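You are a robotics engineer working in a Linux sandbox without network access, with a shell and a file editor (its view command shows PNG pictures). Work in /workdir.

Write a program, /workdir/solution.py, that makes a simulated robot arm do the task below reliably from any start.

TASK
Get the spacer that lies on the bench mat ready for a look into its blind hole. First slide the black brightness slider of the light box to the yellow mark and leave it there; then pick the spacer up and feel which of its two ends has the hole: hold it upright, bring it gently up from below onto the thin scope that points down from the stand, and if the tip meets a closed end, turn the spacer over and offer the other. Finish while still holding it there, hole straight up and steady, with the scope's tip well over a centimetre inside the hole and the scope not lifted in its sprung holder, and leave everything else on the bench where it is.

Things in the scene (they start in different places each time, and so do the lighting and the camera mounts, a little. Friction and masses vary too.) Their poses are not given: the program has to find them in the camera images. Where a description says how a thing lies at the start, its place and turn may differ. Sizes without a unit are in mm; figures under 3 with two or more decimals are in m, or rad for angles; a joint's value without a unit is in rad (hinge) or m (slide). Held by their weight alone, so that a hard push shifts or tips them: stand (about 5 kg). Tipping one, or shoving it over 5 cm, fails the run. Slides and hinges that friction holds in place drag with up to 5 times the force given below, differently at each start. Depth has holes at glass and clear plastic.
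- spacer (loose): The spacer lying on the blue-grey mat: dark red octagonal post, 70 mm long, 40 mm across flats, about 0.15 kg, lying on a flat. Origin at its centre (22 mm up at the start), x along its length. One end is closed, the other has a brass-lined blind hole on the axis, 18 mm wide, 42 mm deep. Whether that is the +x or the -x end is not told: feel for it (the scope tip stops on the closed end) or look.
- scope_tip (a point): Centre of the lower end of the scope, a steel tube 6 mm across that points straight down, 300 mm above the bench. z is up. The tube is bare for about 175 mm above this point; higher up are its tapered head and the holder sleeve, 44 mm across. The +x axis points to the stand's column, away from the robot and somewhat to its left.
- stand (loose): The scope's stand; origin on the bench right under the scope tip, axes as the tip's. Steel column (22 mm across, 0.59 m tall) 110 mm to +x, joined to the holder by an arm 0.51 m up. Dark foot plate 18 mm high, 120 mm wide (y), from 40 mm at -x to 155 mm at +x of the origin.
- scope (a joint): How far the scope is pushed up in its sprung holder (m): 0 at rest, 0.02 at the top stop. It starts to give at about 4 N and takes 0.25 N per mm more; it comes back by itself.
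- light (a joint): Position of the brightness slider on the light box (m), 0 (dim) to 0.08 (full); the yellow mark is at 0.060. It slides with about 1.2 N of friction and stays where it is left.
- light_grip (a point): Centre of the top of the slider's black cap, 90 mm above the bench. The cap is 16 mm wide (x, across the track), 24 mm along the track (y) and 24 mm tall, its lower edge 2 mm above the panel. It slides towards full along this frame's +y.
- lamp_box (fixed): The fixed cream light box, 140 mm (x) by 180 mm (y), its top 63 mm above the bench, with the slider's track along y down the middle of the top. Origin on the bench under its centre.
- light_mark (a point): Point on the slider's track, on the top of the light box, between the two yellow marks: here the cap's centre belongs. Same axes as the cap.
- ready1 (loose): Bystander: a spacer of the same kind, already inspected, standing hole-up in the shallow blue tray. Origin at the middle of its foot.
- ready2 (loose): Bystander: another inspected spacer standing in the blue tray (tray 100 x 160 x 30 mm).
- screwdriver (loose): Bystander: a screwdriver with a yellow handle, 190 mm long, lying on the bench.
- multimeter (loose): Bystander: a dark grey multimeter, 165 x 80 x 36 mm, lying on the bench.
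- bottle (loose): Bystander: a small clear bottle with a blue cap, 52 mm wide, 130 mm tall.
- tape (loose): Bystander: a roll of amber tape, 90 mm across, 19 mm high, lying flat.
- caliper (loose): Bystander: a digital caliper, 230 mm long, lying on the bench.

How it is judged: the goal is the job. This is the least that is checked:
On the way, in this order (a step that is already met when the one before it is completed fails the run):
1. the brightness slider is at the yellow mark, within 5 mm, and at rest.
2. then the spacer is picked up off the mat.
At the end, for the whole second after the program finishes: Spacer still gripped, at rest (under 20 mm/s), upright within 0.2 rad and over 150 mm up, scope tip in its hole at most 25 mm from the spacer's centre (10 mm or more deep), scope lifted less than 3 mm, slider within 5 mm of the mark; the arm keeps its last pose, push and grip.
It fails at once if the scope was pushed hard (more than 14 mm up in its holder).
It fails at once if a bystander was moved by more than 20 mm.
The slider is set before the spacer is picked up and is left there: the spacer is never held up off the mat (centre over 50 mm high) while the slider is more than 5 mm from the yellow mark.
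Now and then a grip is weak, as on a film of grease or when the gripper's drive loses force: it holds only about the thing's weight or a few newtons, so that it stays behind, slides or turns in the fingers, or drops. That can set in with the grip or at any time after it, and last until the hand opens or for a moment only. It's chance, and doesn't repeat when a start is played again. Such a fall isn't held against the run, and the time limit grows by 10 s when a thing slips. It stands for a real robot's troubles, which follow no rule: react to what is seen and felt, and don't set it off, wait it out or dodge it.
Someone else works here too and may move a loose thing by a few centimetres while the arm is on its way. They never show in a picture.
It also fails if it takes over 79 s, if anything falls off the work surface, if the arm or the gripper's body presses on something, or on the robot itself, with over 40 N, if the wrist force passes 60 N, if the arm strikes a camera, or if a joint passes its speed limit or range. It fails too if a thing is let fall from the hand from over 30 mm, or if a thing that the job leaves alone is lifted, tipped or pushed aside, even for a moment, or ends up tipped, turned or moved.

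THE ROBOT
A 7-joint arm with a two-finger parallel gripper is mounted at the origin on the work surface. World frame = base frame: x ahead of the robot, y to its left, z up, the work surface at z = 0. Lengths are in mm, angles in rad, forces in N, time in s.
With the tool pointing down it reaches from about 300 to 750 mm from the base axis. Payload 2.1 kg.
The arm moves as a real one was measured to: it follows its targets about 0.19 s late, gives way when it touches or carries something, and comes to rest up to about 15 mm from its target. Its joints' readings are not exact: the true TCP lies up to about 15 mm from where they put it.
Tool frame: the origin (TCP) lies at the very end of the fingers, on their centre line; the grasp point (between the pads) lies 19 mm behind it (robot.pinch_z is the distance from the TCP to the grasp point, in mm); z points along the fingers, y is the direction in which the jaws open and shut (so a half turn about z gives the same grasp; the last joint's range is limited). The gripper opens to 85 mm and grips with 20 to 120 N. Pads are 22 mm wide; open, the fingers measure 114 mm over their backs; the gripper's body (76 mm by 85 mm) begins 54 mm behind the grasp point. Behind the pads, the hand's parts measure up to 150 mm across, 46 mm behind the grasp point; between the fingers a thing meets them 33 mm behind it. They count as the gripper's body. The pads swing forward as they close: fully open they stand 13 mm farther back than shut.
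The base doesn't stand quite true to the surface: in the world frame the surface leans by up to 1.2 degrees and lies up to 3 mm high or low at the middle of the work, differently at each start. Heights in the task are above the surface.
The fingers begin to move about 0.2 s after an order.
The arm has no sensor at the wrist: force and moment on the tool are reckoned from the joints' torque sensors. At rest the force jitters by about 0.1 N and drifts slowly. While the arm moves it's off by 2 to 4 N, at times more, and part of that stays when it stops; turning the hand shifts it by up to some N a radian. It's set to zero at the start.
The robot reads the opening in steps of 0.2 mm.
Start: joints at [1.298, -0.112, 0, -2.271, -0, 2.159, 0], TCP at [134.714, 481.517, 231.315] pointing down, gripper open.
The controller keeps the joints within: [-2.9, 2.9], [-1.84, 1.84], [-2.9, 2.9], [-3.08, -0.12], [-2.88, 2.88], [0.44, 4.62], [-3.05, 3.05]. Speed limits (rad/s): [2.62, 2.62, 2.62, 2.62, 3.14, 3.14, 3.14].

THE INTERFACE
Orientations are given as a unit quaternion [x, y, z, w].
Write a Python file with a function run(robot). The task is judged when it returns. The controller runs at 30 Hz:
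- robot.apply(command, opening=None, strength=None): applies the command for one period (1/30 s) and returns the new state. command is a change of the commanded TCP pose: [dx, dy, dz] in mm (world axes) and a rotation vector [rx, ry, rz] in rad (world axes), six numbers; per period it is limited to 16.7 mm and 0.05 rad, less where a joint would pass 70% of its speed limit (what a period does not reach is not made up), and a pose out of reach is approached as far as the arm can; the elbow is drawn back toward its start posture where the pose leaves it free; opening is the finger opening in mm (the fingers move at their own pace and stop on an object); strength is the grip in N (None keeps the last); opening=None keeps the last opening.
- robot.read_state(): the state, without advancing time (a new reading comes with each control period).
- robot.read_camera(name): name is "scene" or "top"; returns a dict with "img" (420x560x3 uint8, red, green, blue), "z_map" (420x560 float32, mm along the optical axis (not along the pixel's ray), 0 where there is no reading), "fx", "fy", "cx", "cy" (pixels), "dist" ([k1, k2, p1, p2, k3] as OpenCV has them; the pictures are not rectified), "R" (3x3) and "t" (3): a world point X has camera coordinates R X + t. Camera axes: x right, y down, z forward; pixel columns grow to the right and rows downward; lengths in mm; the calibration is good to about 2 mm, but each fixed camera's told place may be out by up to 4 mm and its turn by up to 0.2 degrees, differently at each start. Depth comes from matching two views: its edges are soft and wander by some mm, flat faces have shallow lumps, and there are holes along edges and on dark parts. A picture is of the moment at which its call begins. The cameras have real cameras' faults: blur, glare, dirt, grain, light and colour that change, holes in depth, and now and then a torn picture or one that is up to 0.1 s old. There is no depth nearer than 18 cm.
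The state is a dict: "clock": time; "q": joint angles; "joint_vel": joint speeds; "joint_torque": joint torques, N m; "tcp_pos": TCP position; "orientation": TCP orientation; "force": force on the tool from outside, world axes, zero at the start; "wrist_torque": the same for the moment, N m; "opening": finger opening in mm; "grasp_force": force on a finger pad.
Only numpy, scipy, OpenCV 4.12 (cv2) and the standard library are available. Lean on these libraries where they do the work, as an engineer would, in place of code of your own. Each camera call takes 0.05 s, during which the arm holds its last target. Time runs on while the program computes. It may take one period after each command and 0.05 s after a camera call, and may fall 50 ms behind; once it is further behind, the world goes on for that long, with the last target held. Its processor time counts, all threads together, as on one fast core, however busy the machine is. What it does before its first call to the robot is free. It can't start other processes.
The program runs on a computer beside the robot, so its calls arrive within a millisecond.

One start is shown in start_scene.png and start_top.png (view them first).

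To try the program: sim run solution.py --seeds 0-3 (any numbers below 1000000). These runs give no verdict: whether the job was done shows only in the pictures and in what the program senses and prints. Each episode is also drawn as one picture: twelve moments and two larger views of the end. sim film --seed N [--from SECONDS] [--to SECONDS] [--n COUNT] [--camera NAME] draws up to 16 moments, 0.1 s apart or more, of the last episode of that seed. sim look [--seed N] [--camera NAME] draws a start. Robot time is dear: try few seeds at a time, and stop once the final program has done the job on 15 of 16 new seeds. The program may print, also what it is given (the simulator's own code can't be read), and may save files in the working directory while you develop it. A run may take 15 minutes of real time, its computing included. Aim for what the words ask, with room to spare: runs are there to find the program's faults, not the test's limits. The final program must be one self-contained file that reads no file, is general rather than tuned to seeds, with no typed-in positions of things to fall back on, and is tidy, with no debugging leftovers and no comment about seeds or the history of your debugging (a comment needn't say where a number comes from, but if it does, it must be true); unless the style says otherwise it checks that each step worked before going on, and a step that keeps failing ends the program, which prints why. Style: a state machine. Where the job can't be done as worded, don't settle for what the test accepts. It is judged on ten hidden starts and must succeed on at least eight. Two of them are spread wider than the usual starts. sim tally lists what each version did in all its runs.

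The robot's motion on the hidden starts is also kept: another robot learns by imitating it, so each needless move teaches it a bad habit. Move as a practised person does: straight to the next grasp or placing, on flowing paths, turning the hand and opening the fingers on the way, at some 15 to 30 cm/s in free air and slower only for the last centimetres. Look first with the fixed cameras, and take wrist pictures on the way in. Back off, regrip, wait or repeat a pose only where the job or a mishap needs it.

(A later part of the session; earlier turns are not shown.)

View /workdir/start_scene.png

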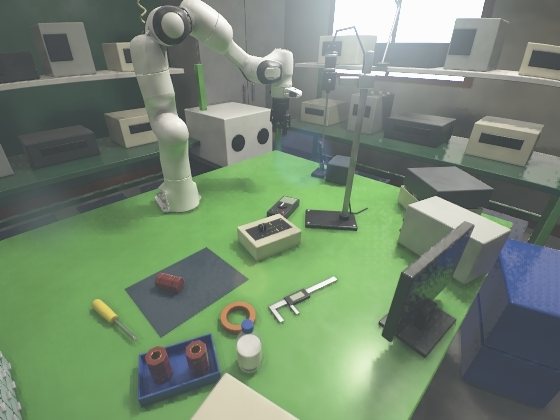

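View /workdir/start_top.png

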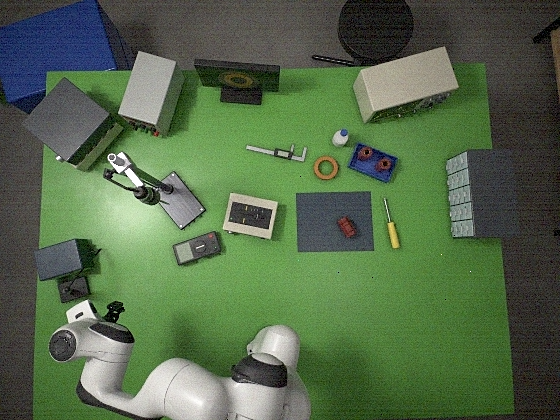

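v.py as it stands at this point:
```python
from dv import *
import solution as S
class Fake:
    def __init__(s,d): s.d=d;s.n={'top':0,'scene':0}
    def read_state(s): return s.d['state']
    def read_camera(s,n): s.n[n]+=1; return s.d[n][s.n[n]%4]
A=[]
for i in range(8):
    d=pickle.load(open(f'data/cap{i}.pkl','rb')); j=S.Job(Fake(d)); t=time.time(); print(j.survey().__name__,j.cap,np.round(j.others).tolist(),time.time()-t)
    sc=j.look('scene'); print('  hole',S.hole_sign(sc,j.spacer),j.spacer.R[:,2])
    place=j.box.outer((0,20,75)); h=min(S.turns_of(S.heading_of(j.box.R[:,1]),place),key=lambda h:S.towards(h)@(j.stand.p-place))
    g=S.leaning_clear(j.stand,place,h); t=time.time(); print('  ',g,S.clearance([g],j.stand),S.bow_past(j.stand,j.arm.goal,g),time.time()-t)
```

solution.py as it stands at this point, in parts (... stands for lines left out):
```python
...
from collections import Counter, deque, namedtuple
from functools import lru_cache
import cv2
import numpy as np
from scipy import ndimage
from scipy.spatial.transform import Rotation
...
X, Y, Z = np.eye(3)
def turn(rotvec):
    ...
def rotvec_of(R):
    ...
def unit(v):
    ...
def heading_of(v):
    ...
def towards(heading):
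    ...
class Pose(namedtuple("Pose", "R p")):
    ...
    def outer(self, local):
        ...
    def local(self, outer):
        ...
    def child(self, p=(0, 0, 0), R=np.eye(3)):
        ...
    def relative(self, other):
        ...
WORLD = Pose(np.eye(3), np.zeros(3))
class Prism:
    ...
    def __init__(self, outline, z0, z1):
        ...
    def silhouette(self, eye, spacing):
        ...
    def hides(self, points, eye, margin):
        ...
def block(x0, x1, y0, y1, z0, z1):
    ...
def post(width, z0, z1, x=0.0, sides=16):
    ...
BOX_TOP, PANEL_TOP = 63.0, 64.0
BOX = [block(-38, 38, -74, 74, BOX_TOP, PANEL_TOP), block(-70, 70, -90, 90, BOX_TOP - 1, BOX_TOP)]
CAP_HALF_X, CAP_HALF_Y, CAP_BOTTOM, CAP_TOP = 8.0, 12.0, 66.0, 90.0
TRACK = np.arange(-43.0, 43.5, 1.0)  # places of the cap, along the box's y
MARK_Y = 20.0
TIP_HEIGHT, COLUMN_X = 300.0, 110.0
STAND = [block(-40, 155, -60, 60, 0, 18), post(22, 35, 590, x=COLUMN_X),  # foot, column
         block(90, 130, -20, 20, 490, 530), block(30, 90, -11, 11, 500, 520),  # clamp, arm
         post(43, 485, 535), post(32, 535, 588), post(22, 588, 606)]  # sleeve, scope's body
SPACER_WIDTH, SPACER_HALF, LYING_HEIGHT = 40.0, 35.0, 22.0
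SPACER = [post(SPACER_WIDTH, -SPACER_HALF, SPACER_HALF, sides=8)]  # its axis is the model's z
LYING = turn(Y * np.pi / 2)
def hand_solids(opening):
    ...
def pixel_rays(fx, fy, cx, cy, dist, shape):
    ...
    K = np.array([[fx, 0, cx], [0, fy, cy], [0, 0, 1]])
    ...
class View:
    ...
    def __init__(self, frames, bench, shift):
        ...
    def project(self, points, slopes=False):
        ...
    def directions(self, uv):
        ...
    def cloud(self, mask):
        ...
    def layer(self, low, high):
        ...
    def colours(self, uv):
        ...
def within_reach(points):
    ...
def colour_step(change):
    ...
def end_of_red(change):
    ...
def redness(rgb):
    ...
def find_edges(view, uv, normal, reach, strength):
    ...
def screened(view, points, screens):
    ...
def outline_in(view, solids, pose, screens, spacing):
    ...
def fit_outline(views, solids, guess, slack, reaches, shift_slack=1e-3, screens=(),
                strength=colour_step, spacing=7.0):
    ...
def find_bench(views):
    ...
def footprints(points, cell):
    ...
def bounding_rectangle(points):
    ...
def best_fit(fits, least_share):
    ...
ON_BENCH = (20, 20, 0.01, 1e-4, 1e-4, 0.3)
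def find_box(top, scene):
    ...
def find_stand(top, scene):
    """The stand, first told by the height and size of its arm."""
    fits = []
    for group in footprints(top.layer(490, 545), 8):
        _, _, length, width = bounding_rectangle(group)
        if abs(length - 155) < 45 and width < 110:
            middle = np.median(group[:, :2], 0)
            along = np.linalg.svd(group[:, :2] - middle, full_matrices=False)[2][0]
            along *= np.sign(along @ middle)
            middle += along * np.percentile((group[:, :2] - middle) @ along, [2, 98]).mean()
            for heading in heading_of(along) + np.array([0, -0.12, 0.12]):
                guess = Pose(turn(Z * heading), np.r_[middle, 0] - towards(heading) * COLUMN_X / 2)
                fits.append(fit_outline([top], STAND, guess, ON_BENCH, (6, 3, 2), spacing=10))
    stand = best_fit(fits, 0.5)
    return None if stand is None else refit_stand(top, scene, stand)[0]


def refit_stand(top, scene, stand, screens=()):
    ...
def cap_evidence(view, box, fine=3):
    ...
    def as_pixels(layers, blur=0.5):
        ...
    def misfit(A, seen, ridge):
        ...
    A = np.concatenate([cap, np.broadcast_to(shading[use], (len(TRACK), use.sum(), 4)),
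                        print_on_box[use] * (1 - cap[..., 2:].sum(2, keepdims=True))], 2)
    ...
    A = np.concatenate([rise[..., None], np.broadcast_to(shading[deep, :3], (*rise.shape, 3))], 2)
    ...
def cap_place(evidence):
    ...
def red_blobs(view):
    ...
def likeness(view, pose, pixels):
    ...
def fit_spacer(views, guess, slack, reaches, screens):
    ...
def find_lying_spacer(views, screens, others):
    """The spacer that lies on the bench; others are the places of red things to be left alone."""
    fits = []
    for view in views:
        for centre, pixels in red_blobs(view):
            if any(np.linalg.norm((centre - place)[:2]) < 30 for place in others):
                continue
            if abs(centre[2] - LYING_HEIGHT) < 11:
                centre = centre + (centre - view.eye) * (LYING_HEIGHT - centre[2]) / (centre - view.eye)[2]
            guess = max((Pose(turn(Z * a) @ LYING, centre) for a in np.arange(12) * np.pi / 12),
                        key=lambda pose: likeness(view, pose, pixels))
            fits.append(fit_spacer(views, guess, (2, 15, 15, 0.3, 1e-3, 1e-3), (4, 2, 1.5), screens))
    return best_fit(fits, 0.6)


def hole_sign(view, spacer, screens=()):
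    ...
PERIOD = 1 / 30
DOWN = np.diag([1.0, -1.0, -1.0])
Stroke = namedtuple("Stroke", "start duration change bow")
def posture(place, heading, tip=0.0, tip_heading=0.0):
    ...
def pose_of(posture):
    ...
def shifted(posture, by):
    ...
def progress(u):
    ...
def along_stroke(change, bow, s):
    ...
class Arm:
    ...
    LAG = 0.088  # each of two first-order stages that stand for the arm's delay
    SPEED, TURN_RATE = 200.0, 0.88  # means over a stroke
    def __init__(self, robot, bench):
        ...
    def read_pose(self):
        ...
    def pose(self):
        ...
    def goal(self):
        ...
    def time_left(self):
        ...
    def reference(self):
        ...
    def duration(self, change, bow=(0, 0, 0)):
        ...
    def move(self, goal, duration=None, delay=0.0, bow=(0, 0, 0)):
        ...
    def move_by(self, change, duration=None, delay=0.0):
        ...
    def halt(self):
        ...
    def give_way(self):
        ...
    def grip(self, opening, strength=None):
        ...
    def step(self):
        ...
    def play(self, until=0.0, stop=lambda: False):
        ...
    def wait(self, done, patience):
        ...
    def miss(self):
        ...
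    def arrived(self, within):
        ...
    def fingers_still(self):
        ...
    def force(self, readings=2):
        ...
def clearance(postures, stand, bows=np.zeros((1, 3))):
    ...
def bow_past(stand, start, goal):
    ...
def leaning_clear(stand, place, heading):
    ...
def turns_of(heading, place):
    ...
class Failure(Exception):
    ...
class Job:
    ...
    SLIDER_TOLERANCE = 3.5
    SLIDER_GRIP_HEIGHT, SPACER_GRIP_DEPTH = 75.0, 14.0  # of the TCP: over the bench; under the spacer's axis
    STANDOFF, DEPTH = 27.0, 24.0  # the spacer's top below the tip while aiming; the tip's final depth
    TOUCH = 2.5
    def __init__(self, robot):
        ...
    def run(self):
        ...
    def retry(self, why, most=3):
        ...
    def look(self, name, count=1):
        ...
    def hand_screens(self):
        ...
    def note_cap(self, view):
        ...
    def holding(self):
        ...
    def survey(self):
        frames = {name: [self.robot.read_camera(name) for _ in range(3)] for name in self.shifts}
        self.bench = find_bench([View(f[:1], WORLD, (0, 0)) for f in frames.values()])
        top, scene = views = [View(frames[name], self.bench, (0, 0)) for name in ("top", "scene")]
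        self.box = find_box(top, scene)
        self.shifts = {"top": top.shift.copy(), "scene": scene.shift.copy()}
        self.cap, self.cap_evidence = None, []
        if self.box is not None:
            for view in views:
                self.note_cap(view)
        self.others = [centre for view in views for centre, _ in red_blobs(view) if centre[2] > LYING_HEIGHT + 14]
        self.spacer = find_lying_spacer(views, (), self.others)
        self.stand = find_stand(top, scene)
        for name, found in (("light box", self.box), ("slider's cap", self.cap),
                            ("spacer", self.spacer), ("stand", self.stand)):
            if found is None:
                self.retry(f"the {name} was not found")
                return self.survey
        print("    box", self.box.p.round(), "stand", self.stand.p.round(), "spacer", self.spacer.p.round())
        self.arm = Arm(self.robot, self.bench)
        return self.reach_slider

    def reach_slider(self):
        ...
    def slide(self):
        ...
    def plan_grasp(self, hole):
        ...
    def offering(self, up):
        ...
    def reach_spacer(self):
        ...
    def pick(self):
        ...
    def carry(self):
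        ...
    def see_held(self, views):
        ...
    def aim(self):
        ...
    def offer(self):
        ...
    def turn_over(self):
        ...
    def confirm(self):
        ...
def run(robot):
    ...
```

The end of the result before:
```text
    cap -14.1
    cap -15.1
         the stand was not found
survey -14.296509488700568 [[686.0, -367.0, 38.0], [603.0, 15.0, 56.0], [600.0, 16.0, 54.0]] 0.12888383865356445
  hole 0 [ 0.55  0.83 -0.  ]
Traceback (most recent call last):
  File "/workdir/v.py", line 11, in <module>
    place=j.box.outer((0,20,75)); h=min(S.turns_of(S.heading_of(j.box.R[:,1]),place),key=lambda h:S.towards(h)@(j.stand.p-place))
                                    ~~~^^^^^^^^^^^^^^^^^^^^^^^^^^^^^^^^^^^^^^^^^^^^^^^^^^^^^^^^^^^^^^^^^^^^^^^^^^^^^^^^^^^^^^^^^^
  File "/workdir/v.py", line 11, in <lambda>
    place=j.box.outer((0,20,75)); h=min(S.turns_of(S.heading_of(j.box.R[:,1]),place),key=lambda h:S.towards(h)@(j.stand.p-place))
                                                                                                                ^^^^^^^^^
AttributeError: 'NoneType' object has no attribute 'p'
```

```bash
cd /workdir; sed -i 's/top.layer(490, 545)/top.layer(490, 600)/' solution.py; python3 - <<'E'
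s=open('solution.py').read()
s=s.replace('''        self.others = [centre for view in views for centre, _ in red_blobs(view) if centre[2] > LYING_HEIGHT + 14]
        self.spacer = find_lying_spacer(views, (), self.others)
''','''        self.spacer = find_lying_spacer(views, (), ())
''').replace('''        print("    box", self''','''        self.others = [centre for view in views for centre, _ in red_blobs(view)
                       if np.linalg.norm(centre - self.spacer.p) > 50]
        print("    box", self''')
s=s.replace("    return best_fit(fits, 0.6)\n\n\ndef hole","    print('    fits',[(f[0].p.round().tolist(),round(float(f[1]),2)) for f in fits])\n    return best_fit(fits, 0.6)\n\n\ndef hole")
open('solution.py','w').write(s)
E
cat >> v.py <<'E'
    A.append(cv2.cvtColor(np.clip(S.redness(cv2.blur(sc.img,(3,3)))*640,0,255).astype(np.uint8)[200:,80:380],8)); A.append(overlay(S,sc,S.SPACER,j.spacer,(300,220),6))
    tp=j.look('top');A.append(cv2.cvtColor(np.clip(S.redness(cv2.blur(tp.img,(3,3)))*640,0,255).astype(np.uint8)[80:300,140:440],8))
sheet(A,6,'a')
E
python3 v.py
```

View /workdir/pics/a.png

```text
    cap -14.1
    cap -15.1
    fits [([691.0, -371.0, 43.0], 0.44), ([684.0, -457.0, 34.0], 0.29), ([600.0, 16.0, 55.0], 0.1), ([443.0, -290.0, 21.0], 0.96), ([436.0, 170.0, 6.0], 0.41), ([524.0, 240.0, 9.0], 0.14), ([590.0, 22.0, 56.0], 0.32), ([443.0, -290.0, 21.0], 0.96), ([678.0, -362.0, 24.0], 0.56), ([685.0, -455.0, 34.0], 0.36)]
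    box [608.  39.  -2.] stand [453. 181.  -2.] spacer [ 443. -290.   21.]
reach_slider -14.296509488700568 [[684.0, -366.0, 38.0], [682.0, -455.0, 35.0], [601.0, 16.0, 55.0], [454.0, 174.0, 7.0], [532.0, 239.0, 11.0], [600.0, 17.0, 56.0], [684.0, -363.0, 34.0], [683.0, -452.0, 36.0]] 0.18428397178649902
  hole 0 [ 0.55  0.83 -0.  ]
   [609.28  58.81  72.69   0.3   -0.02  -1.64] [64.48] [ -40. -200.    0.] 0.0031418800354003906
Traceback (most recent call last):
  File "/workdir/v.py", line 13, in <module>
    A.append(cv2.cvtColor(np.clip(S.redness(cv2.blur(sc.img,(3,3)))*640,0,255).astype(np.uint8)[200:,80:380],8)); A.append(overlay(S,sc,S.SPACER,j.spacer,(300,220),6))
                                                                                                                           ~~~~~~~^^^^^^^^^^^^^^^^^^^^^^^^^^^^^^^^^^^^
  File "/workdir/dv.py", line 4, in overlay
    pts,_=S.outline_in(view,solids,pose,screens,5); uv=view.project(pose.world(pts))
                                                                    ^^^^^^^^^^
AttributeError: 'Pose' object has no attribute 'world'
```

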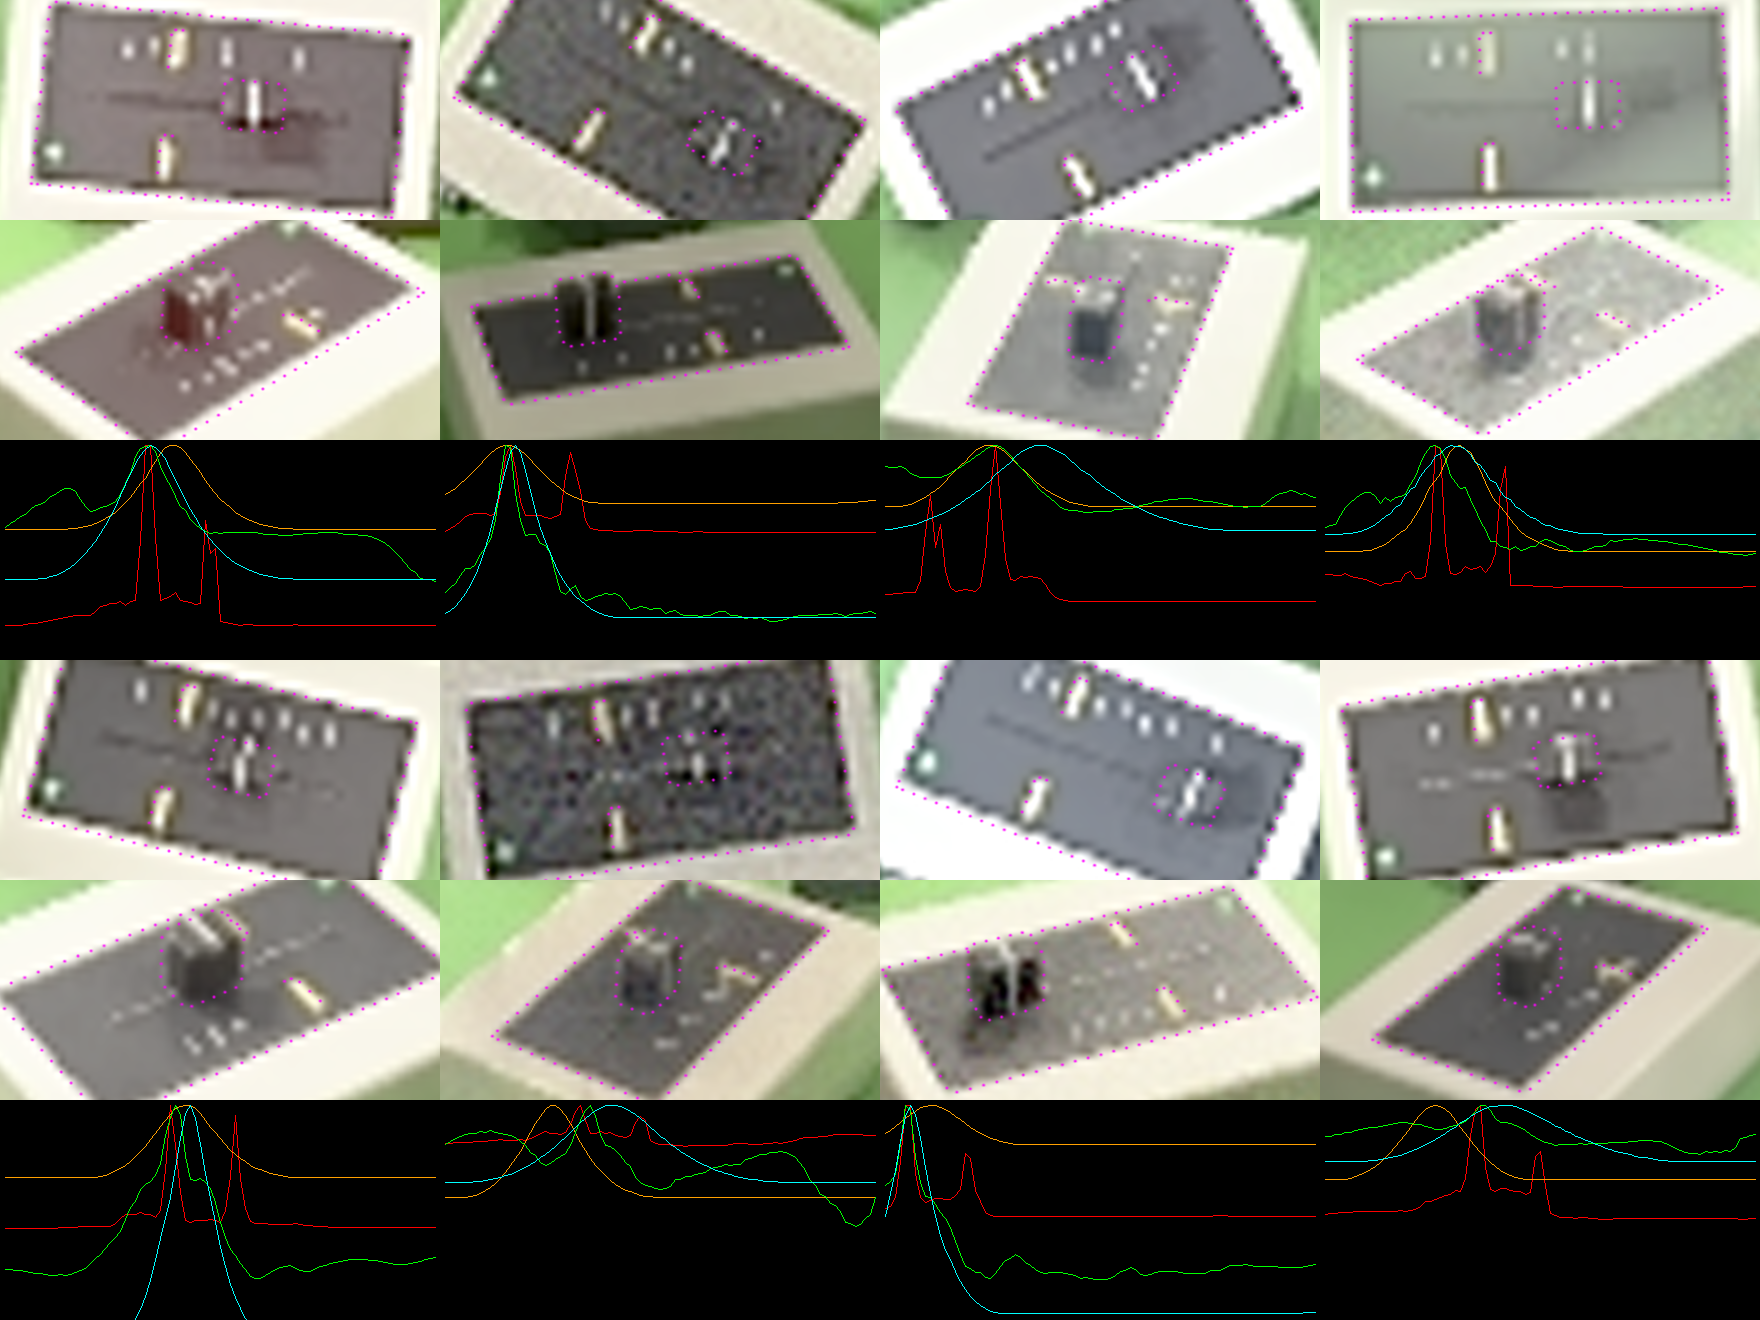

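```bash
cd /workdir; sed -i 's/pose.world/pose.outer/' dv.py; python3 v.py | cut -c1-260
```

View /workdir/pics/a.png

```text
    cap -14.1
    cap -15.1
    fits [([691.0, -371.0, 43.0], 0.44), ([684.0, -457.0, 34.0], 0.29), ([600.0, 16.0, 55.0], 0.1), ([443.0, -290.0, 21.0], 0.96), ([436.0, 170.0, 6.0], 0.41), ([524.0, 240.0, 9.0], 0.14), ([590.0, 22.0, 56.0], 0.32), ([443.0, -290.0, 21.0], 0.96), ([678.0, -3
    box [608.  39.  -2.] stand [453. 181.  -2.] spacer [ 443. -290.   21.]
reach_slider -14.296509488700568 [[684.0, -366.0, 38.0], [682.0, -455.0, 35.0], [601.0, 16.0, 55.0], [454.0, 174.0, 7.0], [532.0, 239.0, 11.0], [600.0, 17.0, 56.0], [684.0, -363.0, 34.0], [683.0, -452.0, 36.0]] 0.20246243476867676
  hole 0 [ 0.55  0.83 -0.  ]
   [609.28  58.81  72.69   0.3   -0.02  -1.64] [64.48] [ -40. -200.    0.] 0.0031974315643310547
    cap -30.2
    cap -31.0
    fits [([685.0, -328.0, 39.0], 0.39), ([676.0, -420.0, 23.0], 0.33), ([445.0, -312.0, 22.0], 0.82), ([445.0, -312.0, 22.0], 0.81), ([677.0, -325.0, 31.0], 0.48), ([663.0, -409.0, 33.0], 0.36)]
    box [450.  50.  -2.] stand [425. 345.  -1.] spacer [ 445. -312.   22.]
reach_slider -30.99940229408377 [[683.0, -328.0, 39.0], [666.0, -410.0, 33.0], [679.0, -323.0, 35.0], [666.0, -404.0, 35.0]] 0.11764836311340332
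  hole 0 [ 0.32  0.95 -0.  ]
   [460.03  67.65  73.36   0.    -0.    -2.09] [149.63] [-40.  40.   0.] 0.0029914379119873047
    cap -21.0
    cap -20.3
    fits [([655.0, -324.0, 41.0], 0.44), ([645.0, -412.0, 39.0], 0.27), ([507.0, -218.0, 21.0], 0.82), ([507.0, -218.0, 21.0], 0.82)]
    box [536.  87.  -2.] stand [439. 344.   2.] spacer [ 507. -218.   21.]
reach_slider -20.999999571877094 [[654.0, -322.0, 39.0], [643.0, -407.0, 38.0]] 0.10991668701171875
    tint -0.27 0.08 0.11
  hole 1.0 [ 0.17  0.99 -0.  ]
   [527.31 105.38  72.96   0.     0.    -1.12] [107.62] [-40. -40.   0.] 0.003179788589477539
    cap -20.2
    cap -21.0
    fits [([654.0, -335.0, 31.0], 0.47), ([653.0, -430.0, 38.0], 0.28), ([376.0, -226.0, 20.0], 0.89), ([377.0, -226.0, 22.0], 0.93), ([666.0, -346.0, 46.0], 0.48), ([659.0, -431.0, 46.0], 0.54)]
    box [440.  54.  -1.] stand [614. 188.   1.] spacer [ 377. -226.   22.]
reach_slider -20.700111183642527 [[663.0, -342.0, 34.0], [653.0, -429.0, 38.0], [662.0, -344.0, 46.0], [655.0, -430.0, 45.0]] 0.1039283275604248
  hole 0 [ 0.6  0.8 -0. ]
   [439.61  73.73  73.58   0.     0.    -1.54] [133.15] [0. 0. 0.] 0.0032188892364501953
    cap -9.0
    cap -8.3
    fits [([690.0, -425.0, 42.0], 0.35), ([664.0, -336.0, 36.0], 0.41), ([399.0, -221.0, 23.0], 0.79), ([399.0, -221.0, 23.0], 0.78), ([681.0, -346.0, 46.0], 0.48), ([693.0, -424.0, 46.0], 0.41)]
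    box [634.  -8.  -2.] stand [543. 351.  -2.] spacer [ 399. -221.   23.]
reach_slider -9.000002637031011 [[684.0, -419.0, 39.0], [671.0, -340.0, 39.0], [677.0, -345.0, 44.0], [690.0, -423.0, 47.0]] 0.1199033260345459
    tint -0.71 -0.03 0.16
  hole -1.0 [-0.71  0.7  -0.  ]
   [638.11  11.89  73.02   0.    -0.    -1.8 ] [191.07] [0. 0. 0.] 0.003560781478881836
    cap -16.2
    cap -13.8
    fits [([718.0, -408.0, 36.0], 0.39), ([701.0, -335.0, 22.0], 0.33), ([498.0, -199.0, 18.0], 0.67), ([499.0, -199.0, 22.0], 0.75), ([707.0, -417.0, 63.0], 0.34)]
    box [557. 108.  -1.] stand [503. 346.   1.] spacer [ 499. -199.   22.]
reach_slider -15.13427573913203 [[719.0, -406.0, 35.0], [696.0, -329.0, 25.0], [713.0, -403.0, 62.0]] 0.1022331714630127
    tint -0.6 0.12 0.1
  hole 1.0 [-0.41  0.91 -0.  ]
   [554.16 127.27  73.67   0.     0.    -1.41] [97.49] [-40.   0.   0.] 0.003321409225463867
    cap -38.3
    cap -38.5
    fits [([680.0, -407.0, 37.0], 0.35), ([651.0, -325.0, 29.0], 0.58), ([410.0, -250.0, 19.0], 0.82), ([410.0, -250.0, 22.0], 0.93), ([663.0, -332.0, 44.0], 0.56), ([687.0, -409.0, 44.0], 0.47)]
    box [559. -30.  -2.] stand [477. 266.  -1.] spacer [ 410. -250.   22.]
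reach_slider -38.303677836752115 [[677.0, -407.0, 37.0], [654.0, -328.0, 36.0], [665.0, -334.0, 41.0], [686.0, -408.0, 45.0]] 0.12339949607849121
    tint -0.39 0.27 0.29
  hole 1.0 [-0.12  0.99 -0.  ]
   [566.19 -11.47  73.36   0.    -0.    -1.96] [125.86] [-80.  40.   0.] 0.0035223960876464844
    cap -12.3
    cap -11.0
    fits [([679.0, -355.0, 40.0], 0.31), ([668.0, -291.0, 46.0], 0.46), ([417.0, -335.0, 25.0], 0.86), ([417.0, -335.0, 25.0], 0.85), ([657.0, -283.0, 33.0], 0.46), ([670.0, -363.0, 43.0], 0.44)]
    box [433.  59.  -1.] stand [565. 220.  -2.] spacer [ 417. -335.   25.]
reach_slider -12.000190683489562 [[679.0, -367.0, 40.0], [662.0, -286.0, 43.0], [663.0, -285.0, 41.0], [677.0, -365.0, 47.0]] 0.11161088943481445
    tint -0.37 -0.11 -0.03
  hole 0 [-0.2   0.98 -0.  ]
   [428.93  78.84  73.59   0.     0.    -1.38] [120.77] [0. 0. 0.] 0.0035293102264404297
```

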